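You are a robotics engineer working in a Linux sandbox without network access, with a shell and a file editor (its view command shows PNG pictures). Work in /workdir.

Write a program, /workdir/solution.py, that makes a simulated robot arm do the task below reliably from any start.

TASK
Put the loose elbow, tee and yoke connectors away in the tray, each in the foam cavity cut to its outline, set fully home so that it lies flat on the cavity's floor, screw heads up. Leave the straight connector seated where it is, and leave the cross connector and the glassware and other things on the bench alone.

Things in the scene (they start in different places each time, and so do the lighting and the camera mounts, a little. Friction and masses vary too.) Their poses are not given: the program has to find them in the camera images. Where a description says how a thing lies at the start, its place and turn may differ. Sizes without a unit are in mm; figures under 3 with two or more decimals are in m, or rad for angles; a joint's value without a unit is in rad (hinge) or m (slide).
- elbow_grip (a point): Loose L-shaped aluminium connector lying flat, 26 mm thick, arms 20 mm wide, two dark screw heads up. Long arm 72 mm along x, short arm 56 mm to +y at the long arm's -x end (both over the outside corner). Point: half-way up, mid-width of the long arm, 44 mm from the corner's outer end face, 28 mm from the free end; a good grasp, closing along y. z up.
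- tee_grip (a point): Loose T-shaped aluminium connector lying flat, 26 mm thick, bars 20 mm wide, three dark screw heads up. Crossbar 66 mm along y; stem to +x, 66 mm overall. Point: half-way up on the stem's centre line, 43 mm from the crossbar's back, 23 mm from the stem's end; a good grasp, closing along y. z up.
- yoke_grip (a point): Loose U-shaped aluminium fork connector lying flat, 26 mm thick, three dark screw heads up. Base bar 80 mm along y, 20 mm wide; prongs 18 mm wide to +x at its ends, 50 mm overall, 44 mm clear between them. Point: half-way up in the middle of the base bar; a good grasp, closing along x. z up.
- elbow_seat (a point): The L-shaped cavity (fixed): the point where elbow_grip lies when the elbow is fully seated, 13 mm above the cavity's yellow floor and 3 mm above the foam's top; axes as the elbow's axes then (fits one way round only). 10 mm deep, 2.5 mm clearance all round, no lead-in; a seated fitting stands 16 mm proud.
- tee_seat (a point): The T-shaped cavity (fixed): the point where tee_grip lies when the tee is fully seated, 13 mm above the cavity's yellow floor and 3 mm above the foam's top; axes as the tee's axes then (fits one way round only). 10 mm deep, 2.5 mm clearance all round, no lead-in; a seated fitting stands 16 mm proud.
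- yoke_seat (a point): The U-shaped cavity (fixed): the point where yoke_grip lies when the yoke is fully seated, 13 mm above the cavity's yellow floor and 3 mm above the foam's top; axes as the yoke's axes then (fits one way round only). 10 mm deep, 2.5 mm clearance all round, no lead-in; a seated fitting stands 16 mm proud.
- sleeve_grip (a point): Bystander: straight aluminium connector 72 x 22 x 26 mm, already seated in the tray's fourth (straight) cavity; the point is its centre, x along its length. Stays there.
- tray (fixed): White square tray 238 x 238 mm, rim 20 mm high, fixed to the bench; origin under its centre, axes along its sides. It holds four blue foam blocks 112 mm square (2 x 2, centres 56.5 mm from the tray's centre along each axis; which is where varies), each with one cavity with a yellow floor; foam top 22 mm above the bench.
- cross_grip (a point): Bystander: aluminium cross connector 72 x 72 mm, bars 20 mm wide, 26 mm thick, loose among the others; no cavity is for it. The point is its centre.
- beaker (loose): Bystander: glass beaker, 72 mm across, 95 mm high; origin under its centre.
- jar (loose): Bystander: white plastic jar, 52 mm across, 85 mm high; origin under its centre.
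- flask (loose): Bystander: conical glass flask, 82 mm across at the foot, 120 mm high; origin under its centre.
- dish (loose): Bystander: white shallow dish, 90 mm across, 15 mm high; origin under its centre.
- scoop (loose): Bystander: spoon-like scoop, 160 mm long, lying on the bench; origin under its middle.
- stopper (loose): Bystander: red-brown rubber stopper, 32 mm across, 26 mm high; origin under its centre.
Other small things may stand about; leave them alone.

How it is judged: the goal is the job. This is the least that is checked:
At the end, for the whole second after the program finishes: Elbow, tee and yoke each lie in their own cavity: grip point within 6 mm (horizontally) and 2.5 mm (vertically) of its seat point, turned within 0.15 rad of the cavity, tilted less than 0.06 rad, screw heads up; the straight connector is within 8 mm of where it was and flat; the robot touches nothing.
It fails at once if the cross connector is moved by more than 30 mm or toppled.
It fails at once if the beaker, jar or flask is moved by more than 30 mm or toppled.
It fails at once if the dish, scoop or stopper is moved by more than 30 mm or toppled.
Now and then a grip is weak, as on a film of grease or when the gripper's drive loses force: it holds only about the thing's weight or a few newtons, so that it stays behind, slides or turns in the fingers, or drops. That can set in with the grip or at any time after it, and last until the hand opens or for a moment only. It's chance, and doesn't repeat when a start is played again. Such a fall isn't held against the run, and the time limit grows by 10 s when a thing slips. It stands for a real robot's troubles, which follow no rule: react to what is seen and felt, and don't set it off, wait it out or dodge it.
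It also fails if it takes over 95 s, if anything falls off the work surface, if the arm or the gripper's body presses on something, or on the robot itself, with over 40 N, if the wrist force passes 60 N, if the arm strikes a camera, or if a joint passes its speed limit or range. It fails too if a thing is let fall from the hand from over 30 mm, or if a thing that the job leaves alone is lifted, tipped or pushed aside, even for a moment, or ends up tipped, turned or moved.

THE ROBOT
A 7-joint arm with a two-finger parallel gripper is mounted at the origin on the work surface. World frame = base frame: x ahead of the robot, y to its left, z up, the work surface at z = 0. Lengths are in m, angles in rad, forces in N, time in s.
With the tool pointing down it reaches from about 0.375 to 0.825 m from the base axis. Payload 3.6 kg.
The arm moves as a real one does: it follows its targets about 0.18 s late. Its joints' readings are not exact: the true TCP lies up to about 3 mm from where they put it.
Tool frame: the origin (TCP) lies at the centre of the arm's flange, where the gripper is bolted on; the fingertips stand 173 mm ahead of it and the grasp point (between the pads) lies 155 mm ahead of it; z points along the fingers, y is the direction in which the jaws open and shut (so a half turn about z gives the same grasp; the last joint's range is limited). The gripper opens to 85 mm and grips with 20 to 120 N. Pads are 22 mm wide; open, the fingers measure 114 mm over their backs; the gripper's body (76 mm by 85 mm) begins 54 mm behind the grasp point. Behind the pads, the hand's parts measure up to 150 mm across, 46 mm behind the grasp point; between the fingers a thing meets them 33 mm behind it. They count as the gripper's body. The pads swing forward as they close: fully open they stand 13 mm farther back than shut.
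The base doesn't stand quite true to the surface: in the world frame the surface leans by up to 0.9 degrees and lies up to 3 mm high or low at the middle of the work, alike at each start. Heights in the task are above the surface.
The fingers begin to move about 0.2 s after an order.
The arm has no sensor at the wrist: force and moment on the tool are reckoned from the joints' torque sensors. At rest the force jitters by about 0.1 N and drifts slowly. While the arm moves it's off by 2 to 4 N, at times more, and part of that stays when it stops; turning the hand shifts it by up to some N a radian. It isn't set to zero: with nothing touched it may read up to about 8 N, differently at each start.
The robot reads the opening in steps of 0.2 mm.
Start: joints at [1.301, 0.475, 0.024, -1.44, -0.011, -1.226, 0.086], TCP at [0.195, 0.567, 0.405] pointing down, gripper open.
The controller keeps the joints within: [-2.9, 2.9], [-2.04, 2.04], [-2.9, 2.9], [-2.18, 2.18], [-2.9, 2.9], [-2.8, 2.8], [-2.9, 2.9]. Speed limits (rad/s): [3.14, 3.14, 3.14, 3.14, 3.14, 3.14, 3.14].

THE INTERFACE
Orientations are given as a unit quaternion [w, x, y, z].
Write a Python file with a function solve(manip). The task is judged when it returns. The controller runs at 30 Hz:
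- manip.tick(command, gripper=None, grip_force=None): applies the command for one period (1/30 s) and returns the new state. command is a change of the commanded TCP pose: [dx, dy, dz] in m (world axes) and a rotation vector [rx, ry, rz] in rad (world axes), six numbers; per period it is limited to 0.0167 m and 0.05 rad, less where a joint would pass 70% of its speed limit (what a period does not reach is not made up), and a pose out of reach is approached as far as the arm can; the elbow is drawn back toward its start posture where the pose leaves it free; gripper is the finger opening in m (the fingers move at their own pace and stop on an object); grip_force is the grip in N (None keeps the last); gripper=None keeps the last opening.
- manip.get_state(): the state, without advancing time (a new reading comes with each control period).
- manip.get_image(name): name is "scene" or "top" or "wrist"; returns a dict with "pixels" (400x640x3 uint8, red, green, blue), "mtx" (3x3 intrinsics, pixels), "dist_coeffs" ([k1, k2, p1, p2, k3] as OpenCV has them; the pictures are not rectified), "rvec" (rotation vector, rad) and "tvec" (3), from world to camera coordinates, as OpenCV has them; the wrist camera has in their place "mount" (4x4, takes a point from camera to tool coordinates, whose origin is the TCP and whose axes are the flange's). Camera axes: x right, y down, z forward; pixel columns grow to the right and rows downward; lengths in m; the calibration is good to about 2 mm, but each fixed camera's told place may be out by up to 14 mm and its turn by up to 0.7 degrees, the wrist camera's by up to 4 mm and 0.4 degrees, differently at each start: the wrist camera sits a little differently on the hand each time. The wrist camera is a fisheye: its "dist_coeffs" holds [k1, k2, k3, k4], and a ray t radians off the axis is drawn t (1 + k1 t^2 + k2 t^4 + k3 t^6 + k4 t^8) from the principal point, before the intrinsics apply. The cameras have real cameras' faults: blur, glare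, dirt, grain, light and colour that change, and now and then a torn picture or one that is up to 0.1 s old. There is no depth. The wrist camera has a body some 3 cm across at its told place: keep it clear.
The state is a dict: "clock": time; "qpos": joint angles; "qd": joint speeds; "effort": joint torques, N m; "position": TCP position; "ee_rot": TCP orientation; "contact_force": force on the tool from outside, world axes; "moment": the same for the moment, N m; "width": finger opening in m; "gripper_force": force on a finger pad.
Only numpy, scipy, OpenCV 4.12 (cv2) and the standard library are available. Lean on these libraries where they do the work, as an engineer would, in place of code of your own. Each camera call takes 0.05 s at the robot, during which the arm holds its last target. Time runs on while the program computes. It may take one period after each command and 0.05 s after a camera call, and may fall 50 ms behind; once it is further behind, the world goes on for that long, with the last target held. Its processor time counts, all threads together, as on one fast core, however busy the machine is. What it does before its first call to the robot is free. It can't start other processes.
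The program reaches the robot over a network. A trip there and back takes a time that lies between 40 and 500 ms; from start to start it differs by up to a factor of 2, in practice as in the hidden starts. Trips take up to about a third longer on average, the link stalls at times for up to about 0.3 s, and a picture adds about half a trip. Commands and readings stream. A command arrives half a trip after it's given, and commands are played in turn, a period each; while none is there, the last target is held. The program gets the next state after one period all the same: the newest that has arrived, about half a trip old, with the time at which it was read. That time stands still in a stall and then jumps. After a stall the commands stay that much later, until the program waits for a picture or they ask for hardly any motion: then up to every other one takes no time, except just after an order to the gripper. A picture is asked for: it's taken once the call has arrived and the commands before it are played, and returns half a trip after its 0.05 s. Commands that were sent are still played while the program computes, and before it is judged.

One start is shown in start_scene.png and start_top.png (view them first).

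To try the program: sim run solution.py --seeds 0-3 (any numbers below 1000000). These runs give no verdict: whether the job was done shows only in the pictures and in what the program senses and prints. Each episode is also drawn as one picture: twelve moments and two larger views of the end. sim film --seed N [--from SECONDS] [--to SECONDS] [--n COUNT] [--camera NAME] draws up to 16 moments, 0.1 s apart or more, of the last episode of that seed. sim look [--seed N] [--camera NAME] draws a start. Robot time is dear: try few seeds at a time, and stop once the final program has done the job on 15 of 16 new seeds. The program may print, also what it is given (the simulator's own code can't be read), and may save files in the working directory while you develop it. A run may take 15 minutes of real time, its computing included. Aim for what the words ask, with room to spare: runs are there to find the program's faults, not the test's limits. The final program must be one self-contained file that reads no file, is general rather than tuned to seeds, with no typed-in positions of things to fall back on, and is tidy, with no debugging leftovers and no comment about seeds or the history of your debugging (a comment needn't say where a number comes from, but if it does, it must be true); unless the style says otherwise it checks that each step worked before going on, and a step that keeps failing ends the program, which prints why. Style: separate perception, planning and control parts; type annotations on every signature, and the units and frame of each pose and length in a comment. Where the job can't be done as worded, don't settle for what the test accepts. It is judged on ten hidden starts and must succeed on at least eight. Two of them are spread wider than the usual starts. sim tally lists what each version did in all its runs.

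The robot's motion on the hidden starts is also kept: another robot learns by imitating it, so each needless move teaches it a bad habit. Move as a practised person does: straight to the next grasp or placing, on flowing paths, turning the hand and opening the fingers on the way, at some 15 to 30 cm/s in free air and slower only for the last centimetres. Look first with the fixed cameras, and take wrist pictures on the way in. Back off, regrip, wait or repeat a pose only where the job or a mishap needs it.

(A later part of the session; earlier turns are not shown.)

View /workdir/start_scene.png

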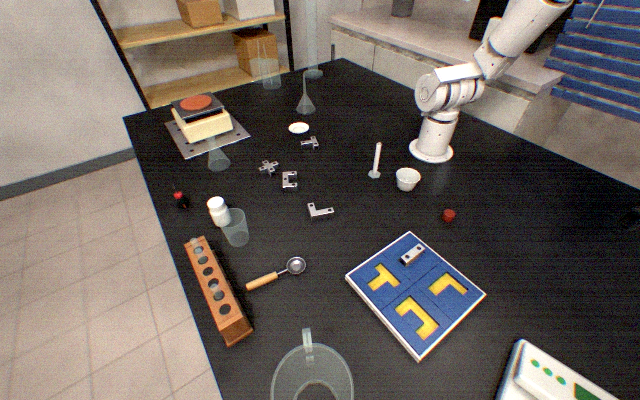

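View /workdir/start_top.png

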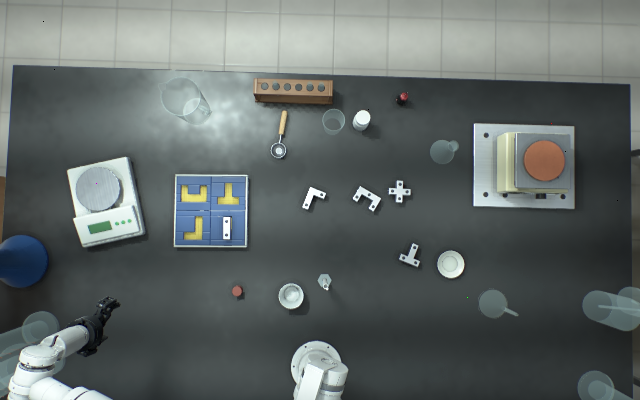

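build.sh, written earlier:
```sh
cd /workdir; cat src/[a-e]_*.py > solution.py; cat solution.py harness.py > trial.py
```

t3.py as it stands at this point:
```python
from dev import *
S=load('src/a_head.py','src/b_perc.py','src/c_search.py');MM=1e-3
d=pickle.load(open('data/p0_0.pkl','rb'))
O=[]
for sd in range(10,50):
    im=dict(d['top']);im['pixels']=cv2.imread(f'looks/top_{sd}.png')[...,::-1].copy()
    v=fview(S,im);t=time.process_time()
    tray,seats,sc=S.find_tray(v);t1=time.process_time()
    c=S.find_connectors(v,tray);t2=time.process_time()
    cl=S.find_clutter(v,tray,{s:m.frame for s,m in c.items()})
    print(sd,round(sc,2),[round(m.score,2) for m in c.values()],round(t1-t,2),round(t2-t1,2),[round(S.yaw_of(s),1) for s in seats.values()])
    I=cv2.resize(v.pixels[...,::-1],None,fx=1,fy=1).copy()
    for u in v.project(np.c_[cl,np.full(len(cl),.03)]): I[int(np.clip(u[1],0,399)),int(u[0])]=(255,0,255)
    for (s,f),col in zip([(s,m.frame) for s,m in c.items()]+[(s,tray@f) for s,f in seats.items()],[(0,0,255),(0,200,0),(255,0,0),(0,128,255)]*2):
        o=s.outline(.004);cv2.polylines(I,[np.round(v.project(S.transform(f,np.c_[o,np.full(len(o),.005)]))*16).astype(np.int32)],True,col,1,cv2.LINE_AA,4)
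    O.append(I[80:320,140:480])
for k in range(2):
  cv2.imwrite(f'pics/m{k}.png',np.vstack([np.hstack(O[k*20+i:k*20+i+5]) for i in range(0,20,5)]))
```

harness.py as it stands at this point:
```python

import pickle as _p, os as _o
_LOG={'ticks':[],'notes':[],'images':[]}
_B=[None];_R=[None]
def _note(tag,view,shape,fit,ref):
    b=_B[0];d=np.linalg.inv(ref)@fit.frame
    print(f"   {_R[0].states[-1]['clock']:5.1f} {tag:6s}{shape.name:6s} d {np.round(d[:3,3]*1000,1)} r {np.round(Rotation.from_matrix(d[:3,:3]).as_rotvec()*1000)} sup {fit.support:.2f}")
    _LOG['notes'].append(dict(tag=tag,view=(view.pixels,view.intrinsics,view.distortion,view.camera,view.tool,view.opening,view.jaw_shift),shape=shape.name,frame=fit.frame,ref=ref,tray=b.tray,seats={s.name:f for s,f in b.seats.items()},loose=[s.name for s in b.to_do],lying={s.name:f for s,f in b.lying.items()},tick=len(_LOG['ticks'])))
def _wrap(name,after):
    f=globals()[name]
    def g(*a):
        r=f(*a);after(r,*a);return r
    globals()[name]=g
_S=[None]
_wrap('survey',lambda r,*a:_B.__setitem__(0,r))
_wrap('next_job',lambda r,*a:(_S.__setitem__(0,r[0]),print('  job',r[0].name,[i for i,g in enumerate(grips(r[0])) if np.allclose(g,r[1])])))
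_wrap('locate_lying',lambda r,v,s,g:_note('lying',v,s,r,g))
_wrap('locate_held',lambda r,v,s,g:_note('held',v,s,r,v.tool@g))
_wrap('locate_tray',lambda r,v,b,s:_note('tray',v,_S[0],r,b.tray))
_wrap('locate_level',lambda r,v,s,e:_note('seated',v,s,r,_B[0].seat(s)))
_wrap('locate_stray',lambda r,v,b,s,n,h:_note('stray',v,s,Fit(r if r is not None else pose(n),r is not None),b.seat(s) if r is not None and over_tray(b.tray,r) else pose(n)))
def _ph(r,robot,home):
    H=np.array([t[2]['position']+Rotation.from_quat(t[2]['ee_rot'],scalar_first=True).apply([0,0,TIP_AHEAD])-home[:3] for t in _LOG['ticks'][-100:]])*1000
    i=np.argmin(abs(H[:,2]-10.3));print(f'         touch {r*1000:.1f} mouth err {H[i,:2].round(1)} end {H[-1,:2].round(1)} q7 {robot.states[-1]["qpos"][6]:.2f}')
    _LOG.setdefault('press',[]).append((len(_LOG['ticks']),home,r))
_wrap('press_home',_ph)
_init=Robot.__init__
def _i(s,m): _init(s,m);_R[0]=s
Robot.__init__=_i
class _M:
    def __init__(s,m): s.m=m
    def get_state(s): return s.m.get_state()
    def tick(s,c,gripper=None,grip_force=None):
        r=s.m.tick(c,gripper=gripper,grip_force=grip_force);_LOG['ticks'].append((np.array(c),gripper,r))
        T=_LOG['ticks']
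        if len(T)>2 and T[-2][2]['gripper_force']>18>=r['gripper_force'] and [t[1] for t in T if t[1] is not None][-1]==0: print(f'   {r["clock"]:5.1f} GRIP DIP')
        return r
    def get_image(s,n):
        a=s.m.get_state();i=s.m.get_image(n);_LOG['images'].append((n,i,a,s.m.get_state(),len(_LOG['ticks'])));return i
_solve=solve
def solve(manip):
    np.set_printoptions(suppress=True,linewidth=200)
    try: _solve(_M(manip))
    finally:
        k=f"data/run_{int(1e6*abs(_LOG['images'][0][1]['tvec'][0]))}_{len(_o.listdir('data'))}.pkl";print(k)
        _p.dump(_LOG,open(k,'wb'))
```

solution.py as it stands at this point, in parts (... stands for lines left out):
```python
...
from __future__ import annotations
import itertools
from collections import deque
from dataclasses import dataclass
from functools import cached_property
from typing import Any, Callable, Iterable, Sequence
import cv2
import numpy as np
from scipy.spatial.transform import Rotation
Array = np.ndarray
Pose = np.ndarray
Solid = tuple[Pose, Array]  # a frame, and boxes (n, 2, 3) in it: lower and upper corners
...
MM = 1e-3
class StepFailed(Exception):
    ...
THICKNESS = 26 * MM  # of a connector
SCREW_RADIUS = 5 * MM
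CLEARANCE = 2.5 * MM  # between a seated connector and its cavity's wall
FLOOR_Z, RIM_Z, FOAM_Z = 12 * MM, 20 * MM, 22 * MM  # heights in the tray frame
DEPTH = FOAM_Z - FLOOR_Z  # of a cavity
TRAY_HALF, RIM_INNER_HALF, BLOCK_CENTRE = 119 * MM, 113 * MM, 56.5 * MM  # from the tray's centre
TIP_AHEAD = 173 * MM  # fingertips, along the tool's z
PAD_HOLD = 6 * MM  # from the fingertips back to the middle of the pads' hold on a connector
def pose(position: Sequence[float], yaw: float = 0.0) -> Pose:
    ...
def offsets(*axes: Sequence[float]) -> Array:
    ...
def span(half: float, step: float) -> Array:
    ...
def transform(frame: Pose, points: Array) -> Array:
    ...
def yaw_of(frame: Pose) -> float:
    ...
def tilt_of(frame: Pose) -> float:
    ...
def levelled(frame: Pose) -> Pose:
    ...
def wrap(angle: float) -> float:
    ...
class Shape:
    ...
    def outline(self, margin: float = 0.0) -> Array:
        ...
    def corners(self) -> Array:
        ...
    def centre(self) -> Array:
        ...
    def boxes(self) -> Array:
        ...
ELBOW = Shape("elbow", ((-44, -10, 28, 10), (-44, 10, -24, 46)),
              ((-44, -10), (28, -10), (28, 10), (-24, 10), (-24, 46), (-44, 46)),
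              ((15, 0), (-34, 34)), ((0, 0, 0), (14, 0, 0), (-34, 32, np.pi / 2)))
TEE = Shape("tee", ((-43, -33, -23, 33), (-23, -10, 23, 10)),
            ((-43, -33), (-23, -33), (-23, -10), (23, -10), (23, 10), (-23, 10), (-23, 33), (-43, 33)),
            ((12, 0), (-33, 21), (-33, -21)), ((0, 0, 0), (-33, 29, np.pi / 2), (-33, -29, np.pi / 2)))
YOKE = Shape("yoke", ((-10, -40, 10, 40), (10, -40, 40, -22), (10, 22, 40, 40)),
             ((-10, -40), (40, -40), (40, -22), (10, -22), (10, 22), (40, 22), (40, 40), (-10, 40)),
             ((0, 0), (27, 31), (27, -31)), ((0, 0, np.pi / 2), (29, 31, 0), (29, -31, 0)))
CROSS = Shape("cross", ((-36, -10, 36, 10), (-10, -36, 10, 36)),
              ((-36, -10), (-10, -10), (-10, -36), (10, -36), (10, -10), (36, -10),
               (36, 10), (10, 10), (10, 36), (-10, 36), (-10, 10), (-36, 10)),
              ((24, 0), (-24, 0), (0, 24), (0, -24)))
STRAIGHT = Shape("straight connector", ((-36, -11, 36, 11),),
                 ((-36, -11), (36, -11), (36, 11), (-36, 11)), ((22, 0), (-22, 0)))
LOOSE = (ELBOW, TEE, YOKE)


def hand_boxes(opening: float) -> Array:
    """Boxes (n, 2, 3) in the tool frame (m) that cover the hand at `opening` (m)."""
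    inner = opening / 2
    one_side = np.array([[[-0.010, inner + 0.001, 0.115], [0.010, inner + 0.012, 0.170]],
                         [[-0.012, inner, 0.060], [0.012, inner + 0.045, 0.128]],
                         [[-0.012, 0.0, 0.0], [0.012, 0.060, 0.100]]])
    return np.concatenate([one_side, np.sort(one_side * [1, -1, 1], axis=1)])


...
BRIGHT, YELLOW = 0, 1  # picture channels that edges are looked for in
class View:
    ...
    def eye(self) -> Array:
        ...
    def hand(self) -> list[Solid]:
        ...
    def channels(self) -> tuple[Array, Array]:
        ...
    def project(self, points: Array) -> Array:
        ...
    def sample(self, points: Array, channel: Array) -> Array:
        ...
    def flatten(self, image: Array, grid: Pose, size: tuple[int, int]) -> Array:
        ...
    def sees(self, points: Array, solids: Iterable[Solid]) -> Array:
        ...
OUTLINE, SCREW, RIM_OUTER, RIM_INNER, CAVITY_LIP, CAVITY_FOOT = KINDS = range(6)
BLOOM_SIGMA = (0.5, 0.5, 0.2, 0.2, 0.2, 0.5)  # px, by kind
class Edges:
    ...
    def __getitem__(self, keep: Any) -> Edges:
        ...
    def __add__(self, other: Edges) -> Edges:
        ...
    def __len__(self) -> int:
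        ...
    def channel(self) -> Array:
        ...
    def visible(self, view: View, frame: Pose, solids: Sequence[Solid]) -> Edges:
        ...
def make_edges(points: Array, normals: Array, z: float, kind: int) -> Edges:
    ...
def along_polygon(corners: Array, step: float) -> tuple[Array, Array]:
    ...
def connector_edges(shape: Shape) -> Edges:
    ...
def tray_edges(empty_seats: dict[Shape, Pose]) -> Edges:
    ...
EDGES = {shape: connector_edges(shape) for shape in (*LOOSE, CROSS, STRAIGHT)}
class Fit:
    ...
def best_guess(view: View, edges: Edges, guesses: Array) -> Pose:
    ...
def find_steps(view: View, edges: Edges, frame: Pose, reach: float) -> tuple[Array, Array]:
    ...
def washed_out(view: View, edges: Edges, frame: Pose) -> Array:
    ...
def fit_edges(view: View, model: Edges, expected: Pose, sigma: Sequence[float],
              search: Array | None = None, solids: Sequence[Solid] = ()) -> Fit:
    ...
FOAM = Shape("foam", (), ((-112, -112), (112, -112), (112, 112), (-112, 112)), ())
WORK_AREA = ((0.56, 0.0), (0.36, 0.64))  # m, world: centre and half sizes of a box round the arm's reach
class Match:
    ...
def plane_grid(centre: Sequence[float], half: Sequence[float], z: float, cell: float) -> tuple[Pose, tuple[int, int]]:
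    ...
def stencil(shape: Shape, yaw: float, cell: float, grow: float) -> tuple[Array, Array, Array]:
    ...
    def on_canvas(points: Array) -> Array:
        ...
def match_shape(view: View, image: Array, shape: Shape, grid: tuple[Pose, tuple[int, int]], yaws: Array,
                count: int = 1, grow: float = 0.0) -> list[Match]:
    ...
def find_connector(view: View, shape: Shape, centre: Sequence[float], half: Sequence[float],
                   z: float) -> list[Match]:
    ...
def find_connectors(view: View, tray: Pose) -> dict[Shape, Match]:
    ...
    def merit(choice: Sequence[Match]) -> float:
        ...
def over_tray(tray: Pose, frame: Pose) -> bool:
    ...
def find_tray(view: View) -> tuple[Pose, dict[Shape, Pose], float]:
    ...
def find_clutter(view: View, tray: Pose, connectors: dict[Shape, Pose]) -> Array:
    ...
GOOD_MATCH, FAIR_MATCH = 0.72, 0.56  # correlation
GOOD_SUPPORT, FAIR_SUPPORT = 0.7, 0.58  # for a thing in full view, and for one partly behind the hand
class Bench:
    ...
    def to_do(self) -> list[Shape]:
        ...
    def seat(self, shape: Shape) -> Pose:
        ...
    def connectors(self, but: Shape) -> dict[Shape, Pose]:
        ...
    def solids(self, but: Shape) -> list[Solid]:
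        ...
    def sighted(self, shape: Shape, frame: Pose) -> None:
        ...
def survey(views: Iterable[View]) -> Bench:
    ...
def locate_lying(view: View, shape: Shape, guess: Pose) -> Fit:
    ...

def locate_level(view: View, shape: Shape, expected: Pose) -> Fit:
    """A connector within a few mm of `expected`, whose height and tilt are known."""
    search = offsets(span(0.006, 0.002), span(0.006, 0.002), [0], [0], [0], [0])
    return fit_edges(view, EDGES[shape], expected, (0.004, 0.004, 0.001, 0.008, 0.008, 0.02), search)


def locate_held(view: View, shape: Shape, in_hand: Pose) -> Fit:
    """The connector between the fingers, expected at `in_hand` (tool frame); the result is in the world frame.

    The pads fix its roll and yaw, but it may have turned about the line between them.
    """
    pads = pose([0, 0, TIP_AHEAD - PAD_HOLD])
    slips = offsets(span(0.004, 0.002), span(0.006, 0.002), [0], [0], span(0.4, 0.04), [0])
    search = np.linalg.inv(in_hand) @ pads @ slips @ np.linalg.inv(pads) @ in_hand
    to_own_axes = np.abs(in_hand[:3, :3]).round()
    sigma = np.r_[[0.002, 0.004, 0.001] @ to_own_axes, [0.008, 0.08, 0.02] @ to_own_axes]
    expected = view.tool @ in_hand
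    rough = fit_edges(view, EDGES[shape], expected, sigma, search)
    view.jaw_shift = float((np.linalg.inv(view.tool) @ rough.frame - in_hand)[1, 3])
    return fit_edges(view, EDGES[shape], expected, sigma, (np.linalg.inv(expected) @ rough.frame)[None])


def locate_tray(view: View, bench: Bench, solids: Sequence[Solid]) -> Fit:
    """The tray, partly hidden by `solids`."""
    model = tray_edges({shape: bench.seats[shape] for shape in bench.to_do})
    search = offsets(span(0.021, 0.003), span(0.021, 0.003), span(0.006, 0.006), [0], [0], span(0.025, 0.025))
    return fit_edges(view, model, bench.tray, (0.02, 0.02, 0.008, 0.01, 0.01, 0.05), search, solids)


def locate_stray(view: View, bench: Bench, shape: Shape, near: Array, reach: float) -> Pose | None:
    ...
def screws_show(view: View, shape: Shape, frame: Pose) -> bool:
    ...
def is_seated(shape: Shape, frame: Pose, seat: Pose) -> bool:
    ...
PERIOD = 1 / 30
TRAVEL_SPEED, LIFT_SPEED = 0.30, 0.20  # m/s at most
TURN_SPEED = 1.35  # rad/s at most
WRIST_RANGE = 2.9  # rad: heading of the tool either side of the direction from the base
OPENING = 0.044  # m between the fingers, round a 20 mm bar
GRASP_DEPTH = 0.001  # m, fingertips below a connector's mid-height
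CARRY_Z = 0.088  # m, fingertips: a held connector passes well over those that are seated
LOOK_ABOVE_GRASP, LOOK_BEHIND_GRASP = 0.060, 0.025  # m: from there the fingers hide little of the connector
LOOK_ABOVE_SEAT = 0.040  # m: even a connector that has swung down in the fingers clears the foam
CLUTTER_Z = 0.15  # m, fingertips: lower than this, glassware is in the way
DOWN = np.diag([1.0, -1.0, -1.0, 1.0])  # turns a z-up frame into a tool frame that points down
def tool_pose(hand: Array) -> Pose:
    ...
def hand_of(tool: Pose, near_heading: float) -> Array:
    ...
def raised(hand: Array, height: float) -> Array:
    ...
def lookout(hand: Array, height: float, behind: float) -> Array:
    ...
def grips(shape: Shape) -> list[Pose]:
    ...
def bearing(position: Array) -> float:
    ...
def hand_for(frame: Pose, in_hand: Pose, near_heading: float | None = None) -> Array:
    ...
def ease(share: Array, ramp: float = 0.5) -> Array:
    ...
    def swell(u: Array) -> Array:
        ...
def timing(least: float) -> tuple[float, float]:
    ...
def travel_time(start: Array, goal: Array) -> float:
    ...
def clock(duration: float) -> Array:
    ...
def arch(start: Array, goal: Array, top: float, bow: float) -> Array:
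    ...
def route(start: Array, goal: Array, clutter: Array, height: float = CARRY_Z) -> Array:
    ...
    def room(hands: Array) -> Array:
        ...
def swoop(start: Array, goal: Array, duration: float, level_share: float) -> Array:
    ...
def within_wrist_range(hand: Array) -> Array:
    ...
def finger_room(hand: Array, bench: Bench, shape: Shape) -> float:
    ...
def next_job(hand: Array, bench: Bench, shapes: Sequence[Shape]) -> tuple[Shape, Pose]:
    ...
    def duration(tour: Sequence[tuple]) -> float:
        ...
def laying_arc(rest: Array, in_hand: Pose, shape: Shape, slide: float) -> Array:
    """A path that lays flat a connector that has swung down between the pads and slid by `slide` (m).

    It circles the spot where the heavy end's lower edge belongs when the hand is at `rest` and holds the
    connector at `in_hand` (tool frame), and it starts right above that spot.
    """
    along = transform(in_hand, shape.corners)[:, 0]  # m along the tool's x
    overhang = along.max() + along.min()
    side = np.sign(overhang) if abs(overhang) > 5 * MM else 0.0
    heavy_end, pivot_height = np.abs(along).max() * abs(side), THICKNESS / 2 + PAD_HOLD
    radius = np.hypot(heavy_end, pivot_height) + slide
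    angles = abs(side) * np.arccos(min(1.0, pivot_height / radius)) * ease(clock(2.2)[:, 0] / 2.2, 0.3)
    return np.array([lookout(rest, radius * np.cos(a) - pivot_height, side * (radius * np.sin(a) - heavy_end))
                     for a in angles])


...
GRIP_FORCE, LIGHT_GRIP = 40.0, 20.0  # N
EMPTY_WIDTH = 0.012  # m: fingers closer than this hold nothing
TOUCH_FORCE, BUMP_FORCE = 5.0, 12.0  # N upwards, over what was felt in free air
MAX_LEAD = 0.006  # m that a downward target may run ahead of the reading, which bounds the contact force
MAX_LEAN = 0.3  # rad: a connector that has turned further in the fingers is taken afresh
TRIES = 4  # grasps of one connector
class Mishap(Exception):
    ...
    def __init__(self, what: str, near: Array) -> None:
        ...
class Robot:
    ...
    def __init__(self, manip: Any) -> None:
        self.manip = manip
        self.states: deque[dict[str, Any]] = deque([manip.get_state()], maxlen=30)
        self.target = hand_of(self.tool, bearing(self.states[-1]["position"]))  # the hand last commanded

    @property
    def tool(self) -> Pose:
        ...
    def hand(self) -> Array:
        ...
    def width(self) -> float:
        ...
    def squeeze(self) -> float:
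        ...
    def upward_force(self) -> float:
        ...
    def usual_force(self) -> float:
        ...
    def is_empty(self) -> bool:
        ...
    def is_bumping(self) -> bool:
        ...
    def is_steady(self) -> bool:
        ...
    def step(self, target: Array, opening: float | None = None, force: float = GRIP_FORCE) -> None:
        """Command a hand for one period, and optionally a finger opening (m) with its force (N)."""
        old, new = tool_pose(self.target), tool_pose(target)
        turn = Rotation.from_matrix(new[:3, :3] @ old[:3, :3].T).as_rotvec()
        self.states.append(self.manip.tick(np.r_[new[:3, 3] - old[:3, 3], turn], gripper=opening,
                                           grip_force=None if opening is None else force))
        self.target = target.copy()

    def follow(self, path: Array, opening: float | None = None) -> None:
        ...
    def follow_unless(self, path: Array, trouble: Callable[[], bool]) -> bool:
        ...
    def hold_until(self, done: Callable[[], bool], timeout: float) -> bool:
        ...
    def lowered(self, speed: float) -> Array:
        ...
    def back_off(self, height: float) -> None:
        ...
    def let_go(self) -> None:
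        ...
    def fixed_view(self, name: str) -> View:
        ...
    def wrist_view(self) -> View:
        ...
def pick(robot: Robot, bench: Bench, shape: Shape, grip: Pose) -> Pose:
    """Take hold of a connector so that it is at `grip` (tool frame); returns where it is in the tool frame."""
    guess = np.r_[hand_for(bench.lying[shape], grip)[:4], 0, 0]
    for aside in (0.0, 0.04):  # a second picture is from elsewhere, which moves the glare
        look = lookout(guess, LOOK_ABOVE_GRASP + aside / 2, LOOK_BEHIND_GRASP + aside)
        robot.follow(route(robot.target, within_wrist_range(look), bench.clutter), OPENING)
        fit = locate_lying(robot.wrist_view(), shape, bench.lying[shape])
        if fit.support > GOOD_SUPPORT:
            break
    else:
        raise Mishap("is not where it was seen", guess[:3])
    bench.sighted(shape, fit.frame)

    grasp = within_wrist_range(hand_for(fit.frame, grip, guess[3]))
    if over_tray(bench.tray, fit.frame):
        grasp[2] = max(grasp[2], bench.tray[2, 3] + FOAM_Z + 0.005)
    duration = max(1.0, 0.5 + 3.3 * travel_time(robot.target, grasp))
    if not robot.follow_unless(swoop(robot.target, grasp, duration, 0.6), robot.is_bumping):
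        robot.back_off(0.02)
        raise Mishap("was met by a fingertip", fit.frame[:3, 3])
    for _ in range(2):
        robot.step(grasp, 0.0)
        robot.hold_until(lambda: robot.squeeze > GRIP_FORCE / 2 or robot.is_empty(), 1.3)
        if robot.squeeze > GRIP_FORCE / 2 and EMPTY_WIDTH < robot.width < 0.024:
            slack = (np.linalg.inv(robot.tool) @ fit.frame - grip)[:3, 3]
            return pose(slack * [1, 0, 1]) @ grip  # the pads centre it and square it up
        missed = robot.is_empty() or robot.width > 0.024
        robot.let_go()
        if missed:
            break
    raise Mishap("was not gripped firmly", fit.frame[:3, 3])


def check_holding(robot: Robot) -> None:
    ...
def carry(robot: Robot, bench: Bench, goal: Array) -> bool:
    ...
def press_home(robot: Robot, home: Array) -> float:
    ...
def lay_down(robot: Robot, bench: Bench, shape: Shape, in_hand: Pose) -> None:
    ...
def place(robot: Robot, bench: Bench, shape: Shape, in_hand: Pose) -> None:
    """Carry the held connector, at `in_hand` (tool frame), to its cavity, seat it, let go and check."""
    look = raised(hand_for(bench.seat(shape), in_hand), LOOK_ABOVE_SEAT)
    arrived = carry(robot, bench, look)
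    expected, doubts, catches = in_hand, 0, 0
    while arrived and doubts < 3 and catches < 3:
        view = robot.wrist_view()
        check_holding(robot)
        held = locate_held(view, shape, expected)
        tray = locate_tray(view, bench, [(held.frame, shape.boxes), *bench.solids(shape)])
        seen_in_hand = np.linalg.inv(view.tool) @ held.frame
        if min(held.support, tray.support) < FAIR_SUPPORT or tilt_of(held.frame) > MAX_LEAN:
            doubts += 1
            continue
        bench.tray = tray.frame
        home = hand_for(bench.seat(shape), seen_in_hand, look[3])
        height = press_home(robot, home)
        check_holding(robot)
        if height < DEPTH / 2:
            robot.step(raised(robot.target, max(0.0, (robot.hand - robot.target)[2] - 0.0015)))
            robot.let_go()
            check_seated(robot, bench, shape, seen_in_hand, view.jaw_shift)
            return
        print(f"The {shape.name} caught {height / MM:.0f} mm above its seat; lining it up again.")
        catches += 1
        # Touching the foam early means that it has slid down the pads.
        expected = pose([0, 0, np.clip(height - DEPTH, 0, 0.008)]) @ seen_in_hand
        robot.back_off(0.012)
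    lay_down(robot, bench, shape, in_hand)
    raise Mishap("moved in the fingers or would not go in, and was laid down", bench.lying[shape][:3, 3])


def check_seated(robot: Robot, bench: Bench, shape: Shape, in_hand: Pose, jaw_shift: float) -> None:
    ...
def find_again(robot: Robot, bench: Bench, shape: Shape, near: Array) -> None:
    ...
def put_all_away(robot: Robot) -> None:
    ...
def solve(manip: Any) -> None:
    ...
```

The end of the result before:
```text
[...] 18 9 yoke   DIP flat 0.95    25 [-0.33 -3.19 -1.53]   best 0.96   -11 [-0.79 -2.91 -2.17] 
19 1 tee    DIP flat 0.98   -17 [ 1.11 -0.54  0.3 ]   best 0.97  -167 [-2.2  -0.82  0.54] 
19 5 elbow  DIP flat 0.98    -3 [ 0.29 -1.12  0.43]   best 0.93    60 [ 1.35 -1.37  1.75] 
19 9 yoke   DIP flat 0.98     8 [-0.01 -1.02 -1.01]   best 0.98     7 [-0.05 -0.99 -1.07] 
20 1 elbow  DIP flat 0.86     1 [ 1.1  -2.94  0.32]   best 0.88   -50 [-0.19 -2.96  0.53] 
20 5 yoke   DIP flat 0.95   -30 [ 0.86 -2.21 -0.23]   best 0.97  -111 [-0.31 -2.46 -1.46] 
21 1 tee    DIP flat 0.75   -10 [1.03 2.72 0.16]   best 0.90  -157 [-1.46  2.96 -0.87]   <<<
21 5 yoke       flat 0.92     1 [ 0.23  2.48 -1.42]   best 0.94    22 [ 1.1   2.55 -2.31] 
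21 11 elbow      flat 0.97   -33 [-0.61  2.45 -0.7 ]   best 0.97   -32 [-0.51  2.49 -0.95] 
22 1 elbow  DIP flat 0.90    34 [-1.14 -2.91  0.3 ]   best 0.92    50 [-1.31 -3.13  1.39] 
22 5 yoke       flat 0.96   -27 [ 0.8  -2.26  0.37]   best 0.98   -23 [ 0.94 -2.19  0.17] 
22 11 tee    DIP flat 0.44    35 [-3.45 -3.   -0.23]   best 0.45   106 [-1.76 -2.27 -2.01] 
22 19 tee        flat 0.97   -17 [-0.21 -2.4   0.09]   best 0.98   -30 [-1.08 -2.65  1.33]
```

```bash
cd /workdir; python3 - <<'E'
s=open('src/a_head.py').read()
s=s.replace('''def hand_boxes(''','''def heavy_side(shape: Shape, in_hand: Pose) -> float:
    """Which way along the tool's x (-1, 0 or 1) a connector held at `in_hand` (tool frame) overhangs."""
    overhang = transform(in_hand, shape.centre)[0]
    return float(np.sign(overhang)) if abs(overhang) > 4 * MM else 0.0


def hand_boxes(''')
open('src/a_head.py','w').write(s)
s=open('src/d_plan.py').read()
a=s.index("    along = transform(in_hand, shape.corners)");b=s.index("    radius = np.hypot(heavy_end")
s=s[:a]+'''    side = heavy_side(shape, in_hand)
    heavy_end = (side * transform(in_hand, shape.corners)[:, 0]).max()  # m from the pads
    pivot_height = THICKNESS / 2 + PAD_HOLD
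'''+s[b:]
open('src/d_plan.py','w').write(s)
s=open('src/c_search.py').read()
a=s.index("def locate_held");b=s.index("def locate_tray")
s=s[:a]+'''def locate_held(view: View, shape: Shape, in_hand: Pose, may_have_slipped: bool) -> Fit:
    """The connector between the fingers, expected at `in_hand` (tool frame); the result is in the world frame.

    The pads fix its roll and yaw. A slip lets it slide and its heavy end swing down; little of that shows
    between the fingers, so it is only looked for when there is a reason to.
    """
    pads = pose([0, 0, TIP_AHEAD - PAD_HOLD])
    nudges = offsets(span(0.004, 0.002), span(0.006, 0.002), [0], [0], [0], [0])
    to_own_axes = np.abs(in_hand[:3, :3]).round()

    def fit(swing: float, looseness: float) -> Fit:
        """Fit from a swing (rad) about the pads, with the slide and swing `looseness` times less sure."""
        start = pads @ offsets([0], [0], [0], [0], [swing], [0])[0] @ np.linalg.inv(pads) @ in_hand
        sigma = np.array([[0.002, 0.004, 0.001 * looseness], [0.008, 0.025 * looseness, 0.02]]) @ to_own_axes
        return fit_edges(view, EDGES[shape], view.tool @ start, sigma.ravel(), np.linalg.inv(start) @ nudges @ start)

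    view.jaw_shift = float((np.linalg.inv(view.tool) @ fit(0, 1).frame)[1, 3] - in_hand[1, 3])
    fits = [fit(0, 1)]
    if may_have_slipped or fits[0].support < GOOD_SUPPORT:
        fits += [fit(swing, 2) for swing in np.unique(-heavy_side(shape, in_hand) * np.array([0.08, 0.16, 0.24]))]
    return max(fits, key=lambda f: f.support)


'''+s[b:]
open('src/c_search.py','w').write(s)
s=open('src/e_ctrl.py').read()
s=s.replace("""# the hand last commanded
""","""# the hand last commanded
        self.least_squeeze = 0.0  # N on a pad, since the present grip was taken
""")
s=s.replace("""        self.target = target.copy()
""","""        self.target = target.copy()
        self.least_squeeze = min(self.least_squeeze, self.squeeze)
""")
s=s.replace("""            slack = (np""","""            robot.least_squeeze = robot.squeeze
            slack = (np""")
s=s.replace("locate_held(view, shape, expected)","locate_held(view, shape, expected, catches > 0 or robot.least_squeeze < GRIP_FORCE / 2)")
s=s.replace("catches < 3","catches < 2")
open('src/e_ctrl.py','w').write(s)
s=open('harness.py').read().replace("lambda r,v,s,g:_note('held'","lambda r,v,s,g,m:_note('held'");open('harness.py','w').write(s)
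E
sh build.sh; cat solution.py | sed -n '/^# Control/,$p'; awk 'length>120{print FILENAME": "FNR}' solution.py; wc -l solution.py
```

```text
# Control
# ======================================================================================

GRIP_FORCE, LIGHT_GRIP = 40.0, 20.0  # N
EMPTY_WIDTH = 0.012  # m: fingers closer than this hold nothing
TOUCH_FORCE, BUMP_FORCE = 5.0, 12.0  # N upwards, over what was felt in free air
MAX_LEAD = 0.006  # m that a downward target may run ahead of the reading, which bounds the contact force
MAX_LEAN = 0.3  # rad: a connector that has turned further in the fingers is taken afresh
TRIES = 4  # grasps of one connector


class Mishap(Exception):
    """The connector is not where it should be, and has to be found again."""

    def __init__(self, what: str, near: Array) -> None:
        """`near` (m, world) is where to look for it."""
        super().__init__(what)
        self.near = near


class Robot:
    """The arm, the gripper and the cameras."""

    def __init__(self, manip: Any) -> None:
        self.manip = manip
        self.states: deque[dict[str, Any]] = deque([manip.get_state()], maxlen=30)
        self.target = hand_of(self.tool, bearing(self.states[-1]["position"]))  # the hand last commanded
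        self.least_squeeze = 0.0  # N on a pad, since the present grip was taken

    @property
    def tool(self) -> Pose:
        """The TCP frame as last read."""
        frame = pose(self.states[-1]["position"])
        frame[:3, :3] = Rotation.from_quat(self.states[-1]["ee_rot"], scalar_first=True).as_matrix()
        return frame

    @property
    def hand(self) -> Array:
        """The hand as last read."""
        return hand_of(self.tool, self.target[3])

    @property
    def width(self) -> float:
        """The finger opening (m)."""
        return self.states[-1]["width"]

    @property
    def squeeze(self) -> float:
        """The force (N) on a finger pad."""
        return self.states[-1]["gripper_force"]

    @property
    def upward_force(self) -> float:
        """The force (N) on the tool along the world's z, sensor offset included."""
        return self.states[-1]["contact_force"][2]

    @property
    def usual_force(self) -> float:
        """What `upward_force` (N) has mostly read over the last second."""
        return float(np.median([state["contact_force"][2] for state in self.states]))

    def is_empty(self) -> bool:
        """Whether the fingers have closed on nothing."""
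        return self.width < EMPTY_WIDTH

    def is_bumping(self) -> bool:
        """Whether the tool has just come down on something."""
        return self.upward_force - self.usual_force > BUMP_FORCE

    def is_steady(self) -> bool:
        """Whether the TCP is near its target and has all but stopped."""
        then, now = self.states[max(-4, -len(self.states))], self.states[-1]
        moved = np.linalg.norm(now["position"] - then["position"])
        return moved < 0.025 * (now["clock"] - then["clock"]) and np.linalg.norm((self.hand - self.target)[:3]) < 0.008

    def step(self, target: Array, opening: float | None = None, force: float = GRIP_FORCE) -> None:
        """Command a hand for one period, and optionally a finger opening (m) with its force (N)."""
        old, new = tool_pose(self.target), tool_pose(target)
        turn = Rotation.from_matrix(new[:3, :3] @ old[:3, :3].T).as_rotvec()
        self.states.append(self.manip.tick(np.r_[new[:3, 3] - old[:3, 3], turn], gripper=opening,
                                           grip_force=None if opening is None else force))
        self.target = target.copy()
        self.least_squeeze = min(self.least_squeeze, self.squeeze)

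    def follow(self, path: Array, opening: float | None = None) -> None:
        """Play a path, setting the fingers to `opening` (m) on the way."""
        for i, target in enumerate(path):
            self.step(target, opening if i == 0 else None)

    def follow_unless(self, path: Array, trouble: Callable[[], bool]) -> bool:
        """Play a path; if `trouble` turns up, brake along it and return False."""
        for i, target in enumerate(path):
            self.step(target)
            if trouble():
                if not self.is_bumping():
                    self.follow(path[np.minimum(i + np.cumsum([1, 1, 1, 0, 1, 0, 0]), len(path) - 1)])
                return False
        return True

    def hold_until(self, done: Callable[[], bool], timeout: float) -> bool:
        """Keep the target until `done`, for `timeout` (s) at most."""
        for _ in clock(timeout):
            if done():
                return True
            self.step(self.target)
        return done()

    def lowered(self, speed: float) -> Array:
        """The next target for sinking at `speed` (m/s), held back so that it never leads the reading by much."""
        return raised(self.target, -np.clip(MAX_LEAD - (self.hand - self.target)[2], 0, speed * PERIOD))

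    def back_off(self, height: float) -> None:
        """Take the load off at once, and rise by `height` (m) from where the hand is."""
        self.step(raised(self.target, float(np.clip((self.hand - self.target)[2], 0, 0.015))))
        self.follow(swoop(self.target, raised(self.target, height), timing(height / LIFT_SPEED)[0], 1.0))

    def let_go(self) -> None:
        """Open the fingers where the hand is."""
        self.step(self.target, OPENING)
        if not self.hold_until(lambda: self.width > 0.026, 3.0):
            raise StepFailed("the fingers do not open")

    def fixed_view(self, name: str) -> View:
        """A picture from a fixed camera."""
        image = self.manip.get_image(name)
        from_world = pose(np.ravel(image["tvec"]))
        from_world[:3, :3] = cv2.Rodrigues(np.asarray(image["rvec"]))[0]
        return View(image["pixels"], image["mtx"], image["dist_coeffs"], np.linalg.inv(from_world))

    def wrist_view(self) -> View:
        """A picture from the wrist camera, taken once the arm has caught up enough for its pose to be known."""
        self.hold_until(self.is_steady, 1.2)
        before = self.hand
        image = self.manip.get_image("wrist")
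        self.states.append(self.manip.get_state())
        astray = self.hand - self.target
        if np.linalg.norm(astray[:3]) > 0.012 or abs(astray[3]) > 0.04:  # the controller cut a command short
            self.target = self.hand
        tool = tool_pose(0.3 * before + 0.7 * self.hand)
        return View(image["pixels"], image["mtx"], image["dist_coeffs"], tool @ image["mount"], tool, self.width)


def pick(robot: Robot, bench: Bench, shape: Shape, grip: Pose) -> Pose:
    """Take hold of a connector so that it is at `grip` (tool frame); returns where it is in the tool frame."""
    guess = np.r_[hand_for(bench.lying[shape], grip)[:4], 0, 0]
    for aside in (0.0, 0.04):  # a second picture is from elsewhere, which moves the glare
        look = lookout(guess, LOOK_ABOVE_GRASP + aside / 2, LOOK_BEHIND_GRASP + aside)
        robot.follow(route(robot.target, within_wrist_range(look), bench.clutter), OPENING)
        fit = locate_lying(robot.wrist_view(), shape, bench.lying[shape])
        if fit.support > GOOD_SUPPORT:
            break
    else:
        raise Mishap("is not where it was seen", guess[:3])
    bench.sighted(shape, fit.frame)

    grasp = within_wrist_range(hand_for(fit.frame, grip, guess[3]))
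    if over_tray(bench.tray, fit.frame):
        grasp[2] = max(grasp[2], bench.tray[2, 3] + FOAM_Z + 0.005)
    duration = max(1.0, 0.5 + 3.3 * travel_time(robot.target, grasp))
    if not robot.follow_unless(swoop(robot.target, grasp, duration, 0.6), robot.is_bumping):
        robot.back_off(0.02)
        raise Mishap("was met by a fingertip", fit.frame[:3, 3])
    for _ in range(2):
        robot.step(grasp, 0.0)
        robot.hold_until(lambda: robot.squeeze > GRIP_FORCE / 2 or robot.is_empty(), 1.3)
        if robot.squeeze > GRIP_FORCE / 2 and EMPTY_WIDTH < robot.width < 0.024:
            robot.least_squeeze = robot.squeeze
            slack = (np.linalg.inv(robot.tool) @ fit.frame - grip)[:3, 3]
            return pose(slack * [1, 0, 1]) @ grip  # the pads centre it and square it up
        missed = robot.is_empty() or robot.width > 0.024
        robot.let_go()
        if missed:
            break
    raise Mishap("was not gripped firmly", fit.frame[:3, 3])


def check_holding(robot: Robot) -> None:
    """Raise a Mishap if the fingers have closed on nothing."""
    if robot.is_empty():
        last_held = [state for state in robot.states if state["width"] > EMPTY_WIDTH] or robot.states
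        raise Mishap("slipped out of the fingers", last_held[-1]["position"])


def carry(robot: Robot, bench: Bench, goal: Array) -> bool:
    """Take the held connector to the hand `goal`; stops and returns False if it slides off the pads' flats."""
    width = robot.width
    arrived = robot.follow_unless(route(robot.target, goal, bench.clutter), lambda: robot.width < width - 0.002)
    check_holding(robot)
    return arrived


def press_home(robot: Robot, home: Array) -> float:
    """Lower the held connector towards the hand `home` until it touches; returns how far above (m) that was."""
    approach = swoop(robot.target, raised(home, DEPTH + 0.004), max(0.7, 0.5 + 4 * travel_time(robot.target, home)), 0.6)
    if not robot.follow_unless(approach, robot.is_bumping):
        return float((robot.hand - home)[2])
    free_air: list[float] = []
    for time in clock(4.0)[:, 0]:
        error = robot.hand - home
        free_air.append(robot.upward_force)
        if free_air[-1] - np.median(free_air) > TOUCH_FORCE or error[2] < -0.006 or robot.is_empty():
            break
        speed = 0.018 if error[2] > 0.005 else 0.010
        if error[2] > DEPTH and np.linalg.norm(error[:2]) > 0.0013 and time < 0.9:  # not yet over the cavity
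            speed = 0.0
        target = robot.lowered(speed)
        if time > 0.2 and error[2] > DEPTH - 0.002:
            target[:2] -= 1.2 * PERIOD * error[:2]
        robot.step(target)
    return float(error[2])


def lay_down(robot: Robot, bench: Bench, shape: Shape, in_hand: Pose) -> None:
    """Put a connector that has moved from `in_hand` (tool frame) back where it was taken from, and let go."""
    rest = within_wrist_range(hand_for(bench.lying[shape], in_hand))
    start = laying_arc(rest, in_hand, shape, 0.0)[0]
    robot.follow_unless(route(robot.target, raised(start, 0.03), bench.clutter, CARRY_Z + 0.03), robot.is_empty)
    robot.hold_until(robot.is_steady, 1.0)
    check_holding(robot)
    free_air = robot.usual_force
    for _ in clock(4.0):
        if robot.upward_force - free_air > TOUCH_FORCE + 2 or robot.target[2] < start[2]:
            break
        robot.step(robot.lowered(0.018))
    slide = max(0.0, robot.target[2] - start[2])
    robot.step(robot.target, 0.0, LIGHT_GRIP)
    give = 0.0  # m above the arc, by what is felt
    for hand in laying_arc(rest, in_hand, shape, slide):
        give = max(0.0, give + PERIOD * np.clip(0.002 * (robot.upward_force - free_air - BUMP_FORCE), -0.015, 0.04))
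        robot.step(raised(hand, give))
    robot.hold_until(robot.is_steady, 0.5)
    robot.let_go()


def place(robot: Robot, bench: Bench, shape: Shape, in_hand: Pose) -> None:
    """Carry the held connector, at `in_hand` (tool frame), to its cavity, seat it, let go and check."""
    look = raised(hand_for(bench.seat(shape), in_hand), LOOK_ABOVE_SEAT)
    arrived = carry(robot, bench, look)
    expected, doubts, catches = in_hand, 0, 0
    while arrived and doubts < 3 and catches < 2:
        view = robot.wrist_view()
        check_holding(robot)
        held = locate_held(view, shape, expected, catches > 0 or robot.least_squeeze < GRIP_FORCE / 2)
        tray = locate_tray(view, bench, [(held.frame, shape.boxes), *bench.solids(shape)])
        seen_in_hand = np.linalg.inv(view.tool) @ held.frame
        if min(held.support, tray.support) < FAIR_SUPPORT or tilt_of(held.frame) > MAX_LEAN:
            doubts += 1
            continue
        bench.tray = tray.frame
        home = hand_for(bench.seat(shape), seen_in_hand, look[3])
        height = press_home(robot, home)
        check_holding(robot)
        if height < DEPTH / 2:
            robot.step(raised(robot.target, max(0.0, (robot.hand - robot.target)[2] - 0.0015)))
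            robot.let_go()
            check_seated(robot, bench, shape, seen_in_hand, view.jaw_shift)
            return
        print(f"The {shape.name} caught {height / MM:.0f} mm above its seat; lining it up again.")
        catches += 1
        # Touching the foam early means that it has slid down the pads.
        expected = pose([0, 0, np.clip(height - DEPTH, 0, 0.008)]) @ seen_in_hand
        robot.back_off(0.012)
    lay_down(robot, bench, shape, in_hand)
    raise Mishap("moved in the fingers or would not go in, and was laid down", bench.lying[shape][:3, 3])


def check_seated(robot: Robot, bench: Bench, shape: Shape, in_hand: Pose, jaw_shift: float) -> None:
    """Check that a connector just let go shows in its seat, and where it was held (`in_hand`, tool frame).

    One that stayed on the foam and slid up the pads shows several mm (m: `jaw_shift`, as in View) off both.
    """
    view = robot.wrist_view()
    view.jaw_shift = jaw_shift
    seat, held = bench.seat(shape), view.tool @ in_hand
    fit = locate_level(view, shape, pose([0, 0, held[2, 3] - seat[2, 3]]) @ seat)
    off_seat, off_hold = (np.linalg.norm((fit.frame - frame)[:2, 3]) for frame in (seat, held))
    if fit.support < FAIR_SUPPORT or off_seat > 0.004 or off_hold > 0.003:
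        raise Mishap("may not be seated", seat[:3, 3])
    del bench.lying[shape]


def find_again(robot: Robot, bench: Bench, shape: Shape, near: Array) -> None:
    """Look round `near` (m, world) for a connector that went astray, and record where it is."""
    over = np.r_[near[:2], 0, robot.target[3], 0, 0]
    for height, behind, reach in ((0.11, 0.04, 0.14), (0.18, 0.10, 0.25), (0.20, 0.0, 0.30)):  # m
        robot.follow(route(robot.target, within_wrist_range(lookout(over, height, behind)), bench.clutter), OPENING)
        view = robot.wrist_view()
        frame = locate_stray(view, bench, shape, near, reach)
        if frame is None:
            continue
        bench.sighted(shape, frame)
        if over_tray(bench.tray, frame):
            tray = locate_tray(view, bench, [(frame, shape.boxes), *bench.solids(shape)])
            if tray.support > FAIR_SUPPORT:
                bench.tray = tray.frame
            if is_seated(shape, frame, bench.seat(shape)):
                del bench.lying[shape]
        return
    raise StepFailed(f"the {shape.name} is nowhere to be seen lying screw heads up")


def put_all_away(robot: Robot) -> None:
    """Survey the bench, then seat one connector after another."""
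    bench = survey(robot.fixed_view(name) for name in ("top", "scene", "top", "scene"))
    while bench.to_do:
        shape, grip = next_job(robot.target, bench, bench.to_do)
        for _ in range(TRIES):
            try:
                place(robot, bench, shape, pick(robot, bench, shape, grip))
            except Mishap as mishap:
                print(f"The {shape.name} {mishap}; looking for it.")
                find_again(robot, bench, shape, mishap.near)
            if shape not in bench.to_do:
                print(f"The {shape.name} is seated.")
                break
            _, grip = next_job(robot.target, bench, [shape])
        else:
            raise StepFailed(f"the {shape.name} is still not seated after {TRIES} tries")


def solve(manip: Any) -> None:
    """Do the task, or stop and say why not; either way the hand ends clear of the tray."""
    robot = Robot(manip)
    try:
        put_all_away(robot)
    except StepFailed as failure:
        print(f"Giving up: {failure}.")
    if robot.target[2] < CARRY_Z:
        robot.back_off(CARRY_Z - robot.target[2])
    robot.hold_until(robot.is_steady, 1.0)
solution.py: 271
solution.py: 335
solution.py: 1078
1214 solution.py
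```

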